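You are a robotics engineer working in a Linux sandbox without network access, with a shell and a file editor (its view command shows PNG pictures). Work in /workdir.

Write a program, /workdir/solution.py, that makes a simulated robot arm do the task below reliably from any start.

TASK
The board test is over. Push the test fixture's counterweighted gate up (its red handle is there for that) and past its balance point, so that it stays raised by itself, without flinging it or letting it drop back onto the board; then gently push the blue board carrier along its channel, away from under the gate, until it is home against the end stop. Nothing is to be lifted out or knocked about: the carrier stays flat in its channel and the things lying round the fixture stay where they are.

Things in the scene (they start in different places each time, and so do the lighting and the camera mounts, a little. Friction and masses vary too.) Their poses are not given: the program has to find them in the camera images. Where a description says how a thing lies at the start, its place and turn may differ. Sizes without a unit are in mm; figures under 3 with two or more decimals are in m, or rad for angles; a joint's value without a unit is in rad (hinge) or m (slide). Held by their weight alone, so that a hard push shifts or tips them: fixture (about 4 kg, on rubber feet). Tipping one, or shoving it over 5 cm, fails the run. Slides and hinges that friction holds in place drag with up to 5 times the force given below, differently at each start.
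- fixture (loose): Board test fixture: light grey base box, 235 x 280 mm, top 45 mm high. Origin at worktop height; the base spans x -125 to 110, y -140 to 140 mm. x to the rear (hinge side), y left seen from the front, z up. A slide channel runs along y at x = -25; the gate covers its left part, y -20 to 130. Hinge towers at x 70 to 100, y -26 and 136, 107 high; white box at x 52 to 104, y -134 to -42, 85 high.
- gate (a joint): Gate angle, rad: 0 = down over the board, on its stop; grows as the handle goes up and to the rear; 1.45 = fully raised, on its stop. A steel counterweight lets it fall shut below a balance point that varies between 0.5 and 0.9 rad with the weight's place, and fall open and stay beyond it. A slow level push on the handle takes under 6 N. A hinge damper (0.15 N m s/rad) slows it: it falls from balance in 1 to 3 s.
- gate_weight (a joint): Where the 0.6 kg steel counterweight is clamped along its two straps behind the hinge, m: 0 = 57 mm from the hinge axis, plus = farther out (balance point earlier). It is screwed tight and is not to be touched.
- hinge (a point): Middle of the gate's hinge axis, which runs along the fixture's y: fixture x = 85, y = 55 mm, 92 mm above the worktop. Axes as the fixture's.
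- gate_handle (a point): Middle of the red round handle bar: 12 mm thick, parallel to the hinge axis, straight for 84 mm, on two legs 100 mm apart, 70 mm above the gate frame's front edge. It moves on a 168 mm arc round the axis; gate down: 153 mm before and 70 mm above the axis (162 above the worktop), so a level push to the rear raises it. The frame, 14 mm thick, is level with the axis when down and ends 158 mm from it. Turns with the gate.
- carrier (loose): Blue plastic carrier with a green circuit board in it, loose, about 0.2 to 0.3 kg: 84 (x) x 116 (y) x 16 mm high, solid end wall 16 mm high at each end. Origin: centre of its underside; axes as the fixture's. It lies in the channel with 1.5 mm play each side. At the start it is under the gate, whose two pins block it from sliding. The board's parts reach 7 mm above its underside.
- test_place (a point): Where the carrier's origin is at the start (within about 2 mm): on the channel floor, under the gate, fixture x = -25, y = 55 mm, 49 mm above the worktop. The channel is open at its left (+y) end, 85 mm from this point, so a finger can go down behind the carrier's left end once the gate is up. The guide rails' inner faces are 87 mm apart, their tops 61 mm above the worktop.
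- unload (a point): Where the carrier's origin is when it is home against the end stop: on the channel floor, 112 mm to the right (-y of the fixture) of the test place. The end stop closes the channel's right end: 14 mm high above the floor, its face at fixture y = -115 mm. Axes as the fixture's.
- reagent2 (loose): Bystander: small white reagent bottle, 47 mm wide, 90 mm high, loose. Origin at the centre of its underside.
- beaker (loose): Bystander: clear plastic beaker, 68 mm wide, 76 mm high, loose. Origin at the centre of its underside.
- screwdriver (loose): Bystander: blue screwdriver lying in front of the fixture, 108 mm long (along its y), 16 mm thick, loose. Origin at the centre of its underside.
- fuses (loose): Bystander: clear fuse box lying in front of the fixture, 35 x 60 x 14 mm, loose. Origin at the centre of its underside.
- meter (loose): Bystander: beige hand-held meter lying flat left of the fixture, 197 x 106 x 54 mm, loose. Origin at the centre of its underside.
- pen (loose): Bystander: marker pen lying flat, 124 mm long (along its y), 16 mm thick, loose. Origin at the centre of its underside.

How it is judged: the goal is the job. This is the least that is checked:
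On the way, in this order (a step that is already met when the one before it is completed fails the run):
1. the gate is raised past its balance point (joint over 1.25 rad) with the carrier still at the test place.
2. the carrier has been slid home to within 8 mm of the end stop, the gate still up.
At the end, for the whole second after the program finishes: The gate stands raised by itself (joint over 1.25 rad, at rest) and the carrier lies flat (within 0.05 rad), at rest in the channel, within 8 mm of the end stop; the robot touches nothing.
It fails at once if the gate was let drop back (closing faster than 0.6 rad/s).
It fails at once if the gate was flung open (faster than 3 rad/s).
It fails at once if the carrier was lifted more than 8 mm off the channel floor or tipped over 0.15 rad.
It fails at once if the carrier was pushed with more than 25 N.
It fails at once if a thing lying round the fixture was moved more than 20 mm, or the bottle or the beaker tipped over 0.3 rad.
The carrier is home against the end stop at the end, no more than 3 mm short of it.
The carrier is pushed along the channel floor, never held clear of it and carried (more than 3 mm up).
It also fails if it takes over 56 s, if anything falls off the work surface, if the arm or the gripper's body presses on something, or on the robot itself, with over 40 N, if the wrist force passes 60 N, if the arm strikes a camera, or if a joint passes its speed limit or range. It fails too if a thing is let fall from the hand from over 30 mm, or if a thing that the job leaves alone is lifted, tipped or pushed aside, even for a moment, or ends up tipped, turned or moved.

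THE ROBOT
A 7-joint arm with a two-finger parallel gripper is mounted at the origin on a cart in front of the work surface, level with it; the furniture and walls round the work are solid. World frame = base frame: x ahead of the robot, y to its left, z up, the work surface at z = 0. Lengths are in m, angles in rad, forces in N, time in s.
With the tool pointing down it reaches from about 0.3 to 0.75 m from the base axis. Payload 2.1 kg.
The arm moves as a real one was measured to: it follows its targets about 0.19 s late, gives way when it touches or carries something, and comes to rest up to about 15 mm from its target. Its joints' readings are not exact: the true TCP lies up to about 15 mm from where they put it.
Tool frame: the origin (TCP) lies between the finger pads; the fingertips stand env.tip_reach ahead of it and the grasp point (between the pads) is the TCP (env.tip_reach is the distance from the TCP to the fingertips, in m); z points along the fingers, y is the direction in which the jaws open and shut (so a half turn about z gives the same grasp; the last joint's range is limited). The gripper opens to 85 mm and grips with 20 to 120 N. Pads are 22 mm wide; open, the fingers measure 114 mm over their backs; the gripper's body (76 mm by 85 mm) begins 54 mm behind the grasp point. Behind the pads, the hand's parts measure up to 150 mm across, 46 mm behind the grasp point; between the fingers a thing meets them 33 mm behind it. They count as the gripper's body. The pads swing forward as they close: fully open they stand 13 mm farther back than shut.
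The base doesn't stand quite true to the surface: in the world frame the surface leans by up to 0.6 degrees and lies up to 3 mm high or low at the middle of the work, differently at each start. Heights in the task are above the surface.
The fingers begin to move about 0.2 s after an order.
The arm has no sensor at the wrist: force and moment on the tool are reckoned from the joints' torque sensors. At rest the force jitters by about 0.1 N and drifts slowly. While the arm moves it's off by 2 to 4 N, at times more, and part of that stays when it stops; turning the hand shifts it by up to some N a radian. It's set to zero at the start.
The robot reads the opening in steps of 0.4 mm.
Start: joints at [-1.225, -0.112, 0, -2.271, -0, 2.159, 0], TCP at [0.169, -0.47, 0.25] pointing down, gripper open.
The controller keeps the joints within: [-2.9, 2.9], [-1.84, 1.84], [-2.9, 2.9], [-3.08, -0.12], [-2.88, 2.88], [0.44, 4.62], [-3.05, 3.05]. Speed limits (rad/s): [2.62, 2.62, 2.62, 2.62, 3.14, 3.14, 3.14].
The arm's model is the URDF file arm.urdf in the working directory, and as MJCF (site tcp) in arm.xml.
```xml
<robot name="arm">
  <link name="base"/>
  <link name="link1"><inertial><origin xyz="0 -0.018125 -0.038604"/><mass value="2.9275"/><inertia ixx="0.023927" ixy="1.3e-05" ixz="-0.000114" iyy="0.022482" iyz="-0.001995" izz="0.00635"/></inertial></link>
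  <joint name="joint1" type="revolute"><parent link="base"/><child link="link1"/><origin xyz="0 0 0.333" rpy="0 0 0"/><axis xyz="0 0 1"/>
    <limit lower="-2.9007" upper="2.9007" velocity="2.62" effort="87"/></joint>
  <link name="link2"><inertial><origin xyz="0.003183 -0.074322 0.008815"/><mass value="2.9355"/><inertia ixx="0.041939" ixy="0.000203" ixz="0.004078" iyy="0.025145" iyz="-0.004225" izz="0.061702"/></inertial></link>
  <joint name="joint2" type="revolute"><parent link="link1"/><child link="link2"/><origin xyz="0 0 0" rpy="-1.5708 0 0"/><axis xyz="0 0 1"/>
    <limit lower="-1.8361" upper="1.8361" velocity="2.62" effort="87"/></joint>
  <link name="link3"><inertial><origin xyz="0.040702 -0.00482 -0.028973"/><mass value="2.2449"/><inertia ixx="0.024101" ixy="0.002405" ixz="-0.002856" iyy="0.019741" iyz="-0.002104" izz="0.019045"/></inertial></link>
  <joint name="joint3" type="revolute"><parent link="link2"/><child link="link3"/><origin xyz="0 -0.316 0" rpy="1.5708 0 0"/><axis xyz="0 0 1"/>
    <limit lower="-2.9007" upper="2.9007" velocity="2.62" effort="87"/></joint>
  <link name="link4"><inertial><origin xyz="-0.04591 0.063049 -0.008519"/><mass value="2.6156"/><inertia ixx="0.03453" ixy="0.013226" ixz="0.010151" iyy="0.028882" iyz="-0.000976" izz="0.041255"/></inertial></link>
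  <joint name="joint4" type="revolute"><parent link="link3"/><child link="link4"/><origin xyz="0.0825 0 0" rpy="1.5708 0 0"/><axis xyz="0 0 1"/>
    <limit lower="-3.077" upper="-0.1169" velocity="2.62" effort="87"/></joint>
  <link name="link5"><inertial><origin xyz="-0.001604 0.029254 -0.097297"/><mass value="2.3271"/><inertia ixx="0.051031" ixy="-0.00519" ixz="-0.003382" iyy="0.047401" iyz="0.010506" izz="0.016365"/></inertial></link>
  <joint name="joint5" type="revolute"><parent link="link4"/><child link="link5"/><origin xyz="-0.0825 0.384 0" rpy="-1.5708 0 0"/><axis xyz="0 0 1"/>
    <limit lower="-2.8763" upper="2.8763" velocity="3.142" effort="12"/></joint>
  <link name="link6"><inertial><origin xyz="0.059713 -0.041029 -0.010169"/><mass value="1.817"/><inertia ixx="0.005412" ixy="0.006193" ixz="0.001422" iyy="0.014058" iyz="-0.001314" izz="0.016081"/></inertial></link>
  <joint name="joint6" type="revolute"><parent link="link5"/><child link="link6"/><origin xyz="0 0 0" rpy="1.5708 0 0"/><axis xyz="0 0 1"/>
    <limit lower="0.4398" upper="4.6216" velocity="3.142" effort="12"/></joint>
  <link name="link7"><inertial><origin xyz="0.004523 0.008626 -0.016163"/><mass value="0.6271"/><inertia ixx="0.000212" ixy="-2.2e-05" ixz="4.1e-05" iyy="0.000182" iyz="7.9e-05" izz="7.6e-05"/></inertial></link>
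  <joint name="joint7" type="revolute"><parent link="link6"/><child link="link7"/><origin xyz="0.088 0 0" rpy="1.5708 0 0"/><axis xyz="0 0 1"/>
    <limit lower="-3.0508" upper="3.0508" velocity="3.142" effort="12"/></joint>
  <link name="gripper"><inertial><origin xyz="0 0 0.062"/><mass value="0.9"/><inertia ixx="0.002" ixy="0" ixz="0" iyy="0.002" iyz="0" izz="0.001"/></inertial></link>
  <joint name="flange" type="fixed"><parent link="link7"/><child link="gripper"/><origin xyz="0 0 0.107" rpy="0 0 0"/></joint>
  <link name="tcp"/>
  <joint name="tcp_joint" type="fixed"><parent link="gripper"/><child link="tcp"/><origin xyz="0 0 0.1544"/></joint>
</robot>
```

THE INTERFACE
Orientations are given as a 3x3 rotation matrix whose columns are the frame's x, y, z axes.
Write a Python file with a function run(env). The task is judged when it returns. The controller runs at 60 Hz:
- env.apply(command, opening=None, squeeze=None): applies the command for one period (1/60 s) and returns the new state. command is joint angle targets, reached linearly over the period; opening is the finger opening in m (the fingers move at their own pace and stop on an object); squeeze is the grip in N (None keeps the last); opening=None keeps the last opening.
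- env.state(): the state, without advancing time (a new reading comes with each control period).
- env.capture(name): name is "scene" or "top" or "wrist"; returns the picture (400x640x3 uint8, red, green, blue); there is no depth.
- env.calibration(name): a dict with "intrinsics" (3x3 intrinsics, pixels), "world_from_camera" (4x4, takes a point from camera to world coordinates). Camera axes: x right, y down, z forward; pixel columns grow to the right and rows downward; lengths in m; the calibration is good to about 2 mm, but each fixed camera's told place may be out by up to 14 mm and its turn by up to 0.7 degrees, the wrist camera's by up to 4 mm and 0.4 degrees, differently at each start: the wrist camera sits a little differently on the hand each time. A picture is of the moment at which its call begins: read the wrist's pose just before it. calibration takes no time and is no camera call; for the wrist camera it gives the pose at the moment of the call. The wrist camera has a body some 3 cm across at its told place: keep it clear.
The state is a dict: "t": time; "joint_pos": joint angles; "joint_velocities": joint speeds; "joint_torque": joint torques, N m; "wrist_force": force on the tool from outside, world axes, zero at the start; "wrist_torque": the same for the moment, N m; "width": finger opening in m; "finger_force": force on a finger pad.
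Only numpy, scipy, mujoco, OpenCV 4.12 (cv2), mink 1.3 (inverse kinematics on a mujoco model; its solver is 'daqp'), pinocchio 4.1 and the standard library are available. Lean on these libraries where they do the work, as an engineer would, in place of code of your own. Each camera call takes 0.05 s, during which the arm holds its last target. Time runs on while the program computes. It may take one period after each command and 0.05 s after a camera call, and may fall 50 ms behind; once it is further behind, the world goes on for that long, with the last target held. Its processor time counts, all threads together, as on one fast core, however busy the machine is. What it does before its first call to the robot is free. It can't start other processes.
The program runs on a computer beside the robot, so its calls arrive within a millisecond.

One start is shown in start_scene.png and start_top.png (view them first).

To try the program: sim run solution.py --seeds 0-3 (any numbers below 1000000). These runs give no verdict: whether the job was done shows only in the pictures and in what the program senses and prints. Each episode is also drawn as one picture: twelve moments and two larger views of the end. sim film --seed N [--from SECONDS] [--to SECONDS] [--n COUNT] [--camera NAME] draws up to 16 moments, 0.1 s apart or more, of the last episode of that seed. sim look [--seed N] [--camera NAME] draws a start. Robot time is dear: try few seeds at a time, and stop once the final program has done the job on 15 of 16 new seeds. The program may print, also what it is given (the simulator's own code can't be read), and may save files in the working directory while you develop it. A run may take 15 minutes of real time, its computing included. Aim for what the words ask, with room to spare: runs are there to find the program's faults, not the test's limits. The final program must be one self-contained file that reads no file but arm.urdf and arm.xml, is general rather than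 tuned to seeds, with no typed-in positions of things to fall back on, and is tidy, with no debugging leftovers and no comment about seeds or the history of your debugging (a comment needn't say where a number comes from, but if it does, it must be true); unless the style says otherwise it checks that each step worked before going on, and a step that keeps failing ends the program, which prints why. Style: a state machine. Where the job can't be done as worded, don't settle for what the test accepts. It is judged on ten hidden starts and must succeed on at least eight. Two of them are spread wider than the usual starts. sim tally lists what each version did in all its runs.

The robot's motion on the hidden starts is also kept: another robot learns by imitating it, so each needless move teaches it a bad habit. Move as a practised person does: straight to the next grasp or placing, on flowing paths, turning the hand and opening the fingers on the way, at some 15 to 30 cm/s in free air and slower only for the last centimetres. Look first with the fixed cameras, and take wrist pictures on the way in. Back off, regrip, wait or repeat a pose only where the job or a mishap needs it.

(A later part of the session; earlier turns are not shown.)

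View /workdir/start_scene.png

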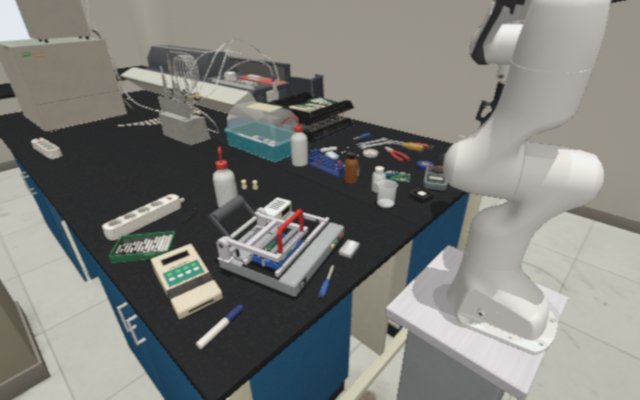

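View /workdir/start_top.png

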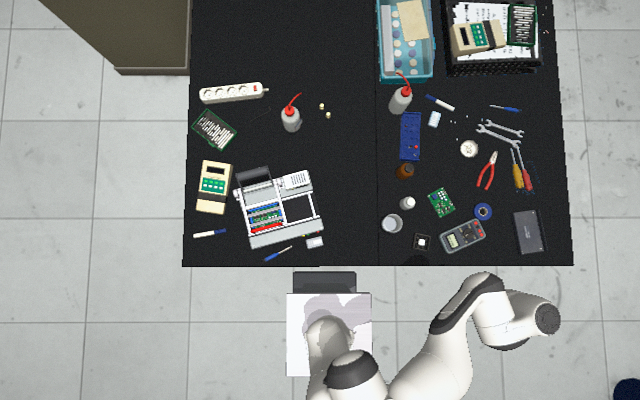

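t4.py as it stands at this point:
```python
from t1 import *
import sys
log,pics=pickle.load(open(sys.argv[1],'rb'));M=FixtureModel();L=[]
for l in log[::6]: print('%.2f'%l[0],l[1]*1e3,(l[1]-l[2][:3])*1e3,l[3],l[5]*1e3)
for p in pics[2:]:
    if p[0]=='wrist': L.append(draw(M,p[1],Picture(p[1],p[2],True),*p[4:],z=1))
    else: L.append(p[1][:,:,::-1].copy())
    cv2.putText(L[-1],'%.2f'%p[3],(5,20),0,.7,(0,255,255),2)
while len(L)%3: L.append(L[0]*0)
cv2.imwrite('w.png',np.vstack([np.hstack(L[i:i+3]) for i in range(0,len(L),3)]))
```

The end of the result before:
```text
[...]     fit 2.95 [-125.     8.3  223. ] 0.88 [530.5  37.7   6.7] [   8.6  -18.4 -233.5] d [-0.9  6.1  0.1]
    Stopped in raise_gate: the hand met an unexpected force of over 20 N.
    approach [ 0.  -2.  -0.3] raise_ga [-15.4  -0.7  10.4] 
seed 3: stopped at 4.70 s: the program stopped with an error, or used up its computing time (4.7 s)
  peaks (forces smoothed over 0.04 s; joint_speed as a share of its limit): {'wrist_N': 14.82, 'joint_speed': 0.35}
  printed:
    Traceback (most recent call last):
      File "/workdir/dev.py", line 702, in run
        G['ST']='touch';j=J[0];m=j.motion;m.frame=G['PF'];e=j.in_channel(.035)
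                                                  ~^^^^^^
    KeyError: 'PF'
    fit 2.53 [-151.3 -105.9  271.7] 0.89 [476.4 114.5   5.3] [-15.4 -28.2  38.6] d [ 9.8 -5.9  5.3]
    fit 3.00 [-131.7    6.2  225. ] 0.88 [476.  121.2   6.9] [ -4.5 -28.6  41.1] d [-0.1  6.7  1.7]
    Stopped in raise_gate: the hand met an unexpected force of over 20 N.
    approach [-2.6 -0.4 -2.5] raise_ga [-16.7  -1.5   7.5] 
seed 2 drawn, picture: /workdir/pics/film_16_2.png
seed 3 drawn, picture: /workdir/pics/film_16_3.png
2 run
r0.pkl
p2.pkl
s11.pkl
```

```bash
cd /workdir; sed -i "s/    if TOUCH:/    if TOUCH and 'PF' in G:/" wrap.py; (cat solution.py; echo TOUCH=1; cat wrap.py) > dev.py; sim run dev.py --seeds 2 | head -3; python t4.py data/$(ls -t data | head -1) >/dev/null; python - <<E
import pickle,numpy as np
np.set_printoptions(precision=1,suppress=True,linewidth=200)
log,pics=pickle.load(open("data/$(ls -t data | head -1)",'rb'))
for i,l in enumerate(log):
  if i%6==0 or 3.3<l[0]<3.9: print('%.2f'%l[0],l[1]*1e3,(l[1]-log[max(0,i-5)][2][:3])*1e3,l[3],l[5]*1e3)
E
sim film --seed 2 --from 3.2 --to 4.0 --n 9 --camera wrist
```

```text
seed 2: ran (5.92 s)
  peaks (forces smoothed over 0.04 s; joint_speed as a share of its limit): {'wrist_N': 15.42, 'joint_speed': 0.3}
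  printed:
0.12 [-219.6 -584.   249.7] [-0. -0.  0.] [-0.  -0.1 -0. ] [ 0.  0.  0.  0. -0. -0.  0.]
0.22 [-219.6 -584.   249.7] [-0. -0. -0.] [-0.  -0.2 -0.1] [ 0. -0. -0. -0.  0.  0.  0.]
0.32 [-219.5 -583.5  249.3] [-0.1 -0.  -0.5] [-0.3 -0.4 -0.1] [ 0.7 -1.1 -0.5 -0.2 -0.   0.   0.1]
0.42 [-217.6 -579.7  247.3] [ 0.7  0.8 -2.9] [ 0.1 -1.1  0.3] [-0.8 -6.6 -1.3 -0.9 -0.   0.3  0.6]
0.52 [-213.1 -571.6  246.1] [ 2.4  1.6 -5.1] [-0.1 -1.7 -0.4] [ -3.9 -13.4  -2.   -3.5   0.    1.    2. ]
0.62 [-207.6 -560.1  247.7] [ 3.8  1.8 -5. ] [ 0.9 -0.7 -1. ] [ -5.7 -15.6  -2.9  -6.   -0.    1.6   3.8]
0.72 [-202.4 -545.8  251.4] [ 4.1  2.  -3.2] [ 0.6 -0.9 -0.4] [ -5.9 -11.8  -3.5  -5.6  -0.    1.8   2.2]
0.82 [-197.6 -529.2  255.4] [ 3.3  2.4 -1.4] [ 0.  -1.3 -0.7] [-5.3 -5.1 -3.6 -2.3 -0.1  1.3  0.2]
0.92 [-192.8 -510.2  258.7] [ 2.2  3.1 -0.7] [-0.3 -1.1 -0.3] [-4.7  0.7 -3.7  2.2 -0.3  0.3 -0.7]
1.02 [-187.4 -488.6  261.2] [ 1.3  4.2 -1. ] [ 0.4 -1.1  0.1] [-5.   3.6 -3.8  5.4 -0.6  1.2 -1.3]
1.12 [-181.3 -465.1  263.8] [ 0.9  5.1 -1.5] [-0.2 -1.5 -0.2] [-6.   3.9 -3.9  6.4 -1.   2.5 -2. ]
1.22 [-174.6 -440.3  266.7] [ 1.   5.5 -1.8] [-0.1 -0.5 -0.1] [-7.1  3.2 -4.1  6.  -1.8  3.  -2.8]
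1.32 [-168.  -414.5  270. ] [ 1.1  5.8 -1.6] [ 0.1 -0.8 -0.3] [-7.8  2.9 -4.3  5.5 -3.1  3.  -3.3]
1.42 [-162.  -388.3  273.3] [ 0.9  5.9 -1.5] [ 0.6 -0.2 -0.8] [-7.8  3.6 -4.5  5.6 -4.8  2.5 -3. ]
1.52 [-156.5 -362.   276.2] [ 0.6  6.  -1.4] [ 0.5 -0.5  0. ] [-7.3  4.7 -4.5  6.4 -6.9  1.5 -2. ]
1.62 [-151.7 -336.2  278.7] [ 0.2  5.5 -1.4] [-0.2 -0.3 -0.1] [-6.8  5.6 -4.5  7.3 -5.9 -0.1 -1.8]
1.72 [-146.9 -310.4  280.9] [-0.1  4.8 -1.3] [-0.3 -0.4 -0.4] [-6.8  6.  -4.5  7.8 -3.1 -2.3 -2.9]
1.82 [-142.5 -284.2  282.9] [-0.1  4.4 -0.9] [ 0.1 -0.4 -1. ] [-7.4  6.  -4.4  7.  -1.3 -2.5 -4.2]
1.92 [-138.4 -257.6  285. ] [-0.2  4.4  0. ] [0.1 0.  0.1] [-8.   6.2 -4.4  4.5 -0.5  0.3 -5.2]
2.02 [-134.9 -230.9  286.3] [-0.4  4.4  0.8] [0.5 0.  0.4] [-8.5  6.5 -4.4  2.5 -0.1  2.7 -5.8]
2.12 [-131.6 -204.2  285.8] [-0.5  4.3  0.7] [ 0.1 -0.2  0.4] [-8.8  6.4 -4.4  3.1  0.3  0.8 -6.4]
2.22 [-129.  -177.3  283.6] [-0.8  4.3 -0.4] [-0.1 -0.5  0.3] [-9.1  5.3 -4.4  5.3  0.8 -2.3 -6.9]
2.32 [-127.8 -150.6  279.5] [-2.2  4.3 -2.3] [ 0.3 -0.2  0.5] [-9.5  5.3 -4.4  9.3  1.2 -3.5 -7.2]
2.42 [-127.1 -124.1  274.4] [-3.7  4.1 -3.9] [0.3 0.1 0.3] [-9.9  6.2 -4.4 13.6  1.7 -5.2 -7.6]
2.57 [-134.9  -75.8  262.5] [-13.9  12.9  -7.8] [-0.4  0.9 -0.5] [-6.4  7.1 -4.  13.9  0.8 -3.9 -5.9]
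2.67 [-132.3  -51.3  256. ] [-12.4  11.7  -6.5] [ 0.  -0.2  0.6] [-6.   6.9 -2.  13.3  3.  -8.2 -4.3]
2.77 [-129.7  -27.   246.6] [-10.6  11.3  -6. ] [0.4 0.8 0.8] [-10.3   3.7  -1.2  13.1   5.8 -12.8  -7.8]
2.87 [-127.2   -6.   234.5] [-8.5  9.3 -6. ] [-0.9  0.6  0. ] [-12.6  -0.9  -1.1  12.4   7.4 -14.6 -10.7]
3.02 [-123.4   15.   212.7] [ -5.   10.3 -14.1] [0.1 0.6 0.5] [ -8.6  -6.1  -0.2   9.7   6.2 -11.4  -7.6]
3.12 [-120.8   27.   198.8] [-3.1 -1.  -5.4] [0.3 0.2 0.3] [-4.7 -5.2  1.1  7.3  5.6 -9.3 -3.4]
3.22 [-118.    38.8  185.1] [-1.3 -0.3 -3.8] [-0.2  0.2  0.2] [ -4.2  -5.4   1.6   5.7  10.7 -14.3  -7.2]
3.32 [-114.2   49.   173.5] [ 0.4  2.1 -0.8] [-0.7  0.7 -0. ] [ -4.2  -3.    1.8   3.8  11.4 -20.3 -10.7]
3.33 [-113.2   50.3  172. ] [ 0.9  2.4 -0.1] [-0.8  0.8 -0.3] [ -4.3  -2.3   2.4   2.8  11.  -20.1 -11.3]
3.35 [-112.1   51.4  170.5] [1.5 2.6 0.7] [-0.7  0.8 -0.2] [ -4.4  -1.5   3.2   1.6  10.5 -19.5 -11.7]
3.37 [-110.8   52.2  169.2] [2.2 2.6 1.6] [-0.4  1.  -0.5] [ -4.4  -0.7   4.1   0.3   9.9 -18.5 -12. ]
3.38 [-109.4   52.9  168. ] [2.9 2.5 2.4] [-0.3  1.  -0.6] [ -4.2   0.    4.9  -1.    9.4 -17.3 -12. ]
3.40 [-107.9   53.4  166.8] [3.6 2.3 3.2] [-0.3  1.3 -0.5] [ -3.8   0.8   5.8  -2.5   8.8 -15.9 -11.6]
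3.42 [-106.3   53.7  165.8] [4.4 2.  4. ] [-0.3  1.2 -0.6] [ -3.3   1.5   6.6  -3.9   8.2 -14.3 -11. ]
3.43 [-104.6   53.9  164.8] [5.2 1.7 4.7] [-0.5  0.8 -0.6] [ -2.7   2.2   7.4  -5.3   7.7 -12.7 -10. ]
3.45 [-102.8   54.   163.8] [6.  1.3 5.4] [-0.7  1.1 -0.5] [ -2.    2.8   8.1  -6.7   7.1 -11.1  -8.8]
3.47 [-101.   54.  163.] [6.7 0.9 6. ] [-0.9  0.5 -0.2] [-1.3  3.3  8.8 -8.1  6.5 -9.6 -7.4]
3.48 [-99.2  54.  162.3] [7.5 0.5 6.6] [-1.   0.3 -0. ] [-0.5  3.7  9.3 -9.4  5.8 -8.3 -5.8]
3.50 [-97.3  53.9 161.6] [8.2 0.1 7.1] [-0.6 -0.  -0. ] [  0.3   4.    9.8 -10.6   5.1  -7.   -4. ]
3.52 [-95.5  53.8 161.1] [ 8.8 -0.3  7.6] [-0.4 -0.5  0.1] [  1.    4.2  10.2 -11.7   4.3  -5.9  -2.2]
3.53 [-93.6  53.7 160.7] [ 9.4 -0.6  8. ] [-0.3 -0.4 -0.2] [  1.8   4.3  10.4 -12.8   3.5  -5.   -0.6]
3.55 [-91.8  53.6 160.3] [10.  -0.8  8.3] [-0.2 -0.1 -0.2] [  2.4   4.3  10.6 -13.8   2.9  -4.1   0.1]
3.57 [-90.2  53.6 160. ] [10.3 -1.   8.5] [-7.9  0.4  5.2] [  2.7   4.4  10.6 -14.5   2.3  -3.    0.4]
3.58 [-89.7  53.8 159.6] [ 9.5 -0.9  8.4] [-12.6  -0.2   8.4] [  1.5   5.7  10.4 -13.4   1.5  -1.2   0.3]
3.60 [-89.7  54.  159.1] [ 8.2 -0.8  8.2] [-15.4  -0.7  10.4] [  0.1   7.6   9.9 -11.1   1.4  -0.   -0.8]
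3.63 [-89.6  54.3 158.4] [ 7.  -0.6  7.6] [-12.8  -1.8   8.1] [-2.4 11.5  9.4 -5.8  2.3  0.9 -4.8]
3.65 [-89.5  54.3 158.3] [ 5.8 -0.7  7.4] [-11.   -1.2   6.5] [-3.5 13.3  9.4 -3.2  2.8  1.2 -7.3]
3.67 [-89.5  54.2 158.2] [ 4.6 -0.7  7.2] [-10.8  -0.7   5.9] [-4.4 15.2  9.2 -0.6  3.3  1.6 -9.6]
3.68 [-89.5  54.2 158.2] [ 3.4 -0.8  7. ] [-11.1  -0.2   5.8] [ -5.2  16.8   8.9   1.9   3.7   1.9 -11.5]
3.70 [-89.7  54.3 158.2] [ 2.1 -0.7  6.6] [-10.2  -0.1   5.6] [ -6.   18.2   8.4   4.5   4.9   2.  -13.6]
3.72 [-89.9  54.4 158.1] [ 0.9 -0.6  6.1] [-8.1 -0.2  4.4] [ -6.2  18.2   8.1   4.7   4.9   2.1 -13.6]
3.73 [-90.1  54.4 157.9] [ 0.6 -0.6  5.9] [-5.6 -0.2  3. ] [ -6.3  18.    7.8   4.9   4.9   2.1 -13.6]
3.75 [-90.3  54.5 157.6] [ 0.5 -0.5  5.6] [-3.4 -0.2  2. ] [ -6.2  17.4   7.6   5.    5.    2.1 -13.6]
3.77 [-90.3  54.5 157.3] [ 0.4 -0.5  5.3] [-1.8  0.1  1. ] [ -6.2  16.6   7.6   4.9   5.1   1.9 -13.7]
3.78 [-90.4  54.4 157. ] [ 0.3 -0.6  4.9] [-1.1  0.5  0.9] [ -6.2  15.6   7.6   4.7   5.4   1.8 -13.6]
3.80 [-90.4  54.4 156.7] [ 0.3 -0.6  4.5] [-0.9  0.5  1.2] [ -6.1  14.5   7.5   4.6   5.8   1.4 -13.5]
3.82 [-90.5  54.4 156.5] [ 0.3 -0.6  4.1] [-0.8  0.6  1.2] [ -5.9  13.2   7.5   4.3   6.4   1.  -13.3]
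3.83 [-90.4  54.4 156.3] [ 0.3 -0.6  3.6] [-0.9  0.7  1. ] [ -5.7  11.8   7.6   4.    7.2   0.3 -13.1]
3.85 [-90.3  54.5 156.2] [ 0.4 -0.5  3.3] [-0.9  0.7  0.9] [ -5.5  10.3   7.5   3.6   8.   -0.6 -12.8]
3.87 [-90.1  54.5 156.3] [ 0.6 -0.4  2.9] [-1.   0.8  0.5] [ -5.2   8.8   7.6   3.1   8.5  -1.7 -12.3]
3.88 [-89.8  54.7 156.5] [ 0.9 -0.3  2.7] [-0.8  0.7  0.2] [ -4.8   7.2   7.5   2.5   9.   -3.1 -11.6]
3.93 [-88.9  55.  157.7] [ 1.9 -0.   1.6] [-2.2 -0.3  0.6] [-3.5  1.4  7.5 -0.3  9.  -6.1 -8.8]
4.03 [-86.8  55.6 163.4] [ 4.   0.6 -0.5] [-0.8 -1.3 -3. ] [ -2.2 -11.3   7.5  -8.4   4.4  -7.7  -2. ]
4.13 [-83.1  57.6 176.2] [7.6 2.6 1.2] [-0.7 -0.6 -2.1] [ -2.1 -18.5   6.6 -20.2  -0.1  -5.3   2.8]
4.23 [-81.7  59.3 191.7] [9.1 4.3 4.7] [-0.6  0.6 -0.5] [ -3.3 -16.    4.5 -27.1  -1.5   1.9   3. ]
4.33 [-83.3  59.6 204.9] [7.5 4.6 7.2] [1.1 0.9 0.5] [ -4.4  -6.9   2.4 -24.3  -0.4   7.2   0.6]
4.43 [-85.6  57.9 212.6] [5.2 2.9 7.5] [0.2 1.2 1.5] [ -3.8   0.9   1.5 -18.4   1.6  12.1  -1.6]
4.53 [-87.9  55.8 212.6] [2.8 0.8 4.4] [-0.3  0.8  1.8] [ -2.5   1.3   1.4 -11.7   3.   12.2  -3.7]
picture: /workdir/pics/part_0_2.png
```

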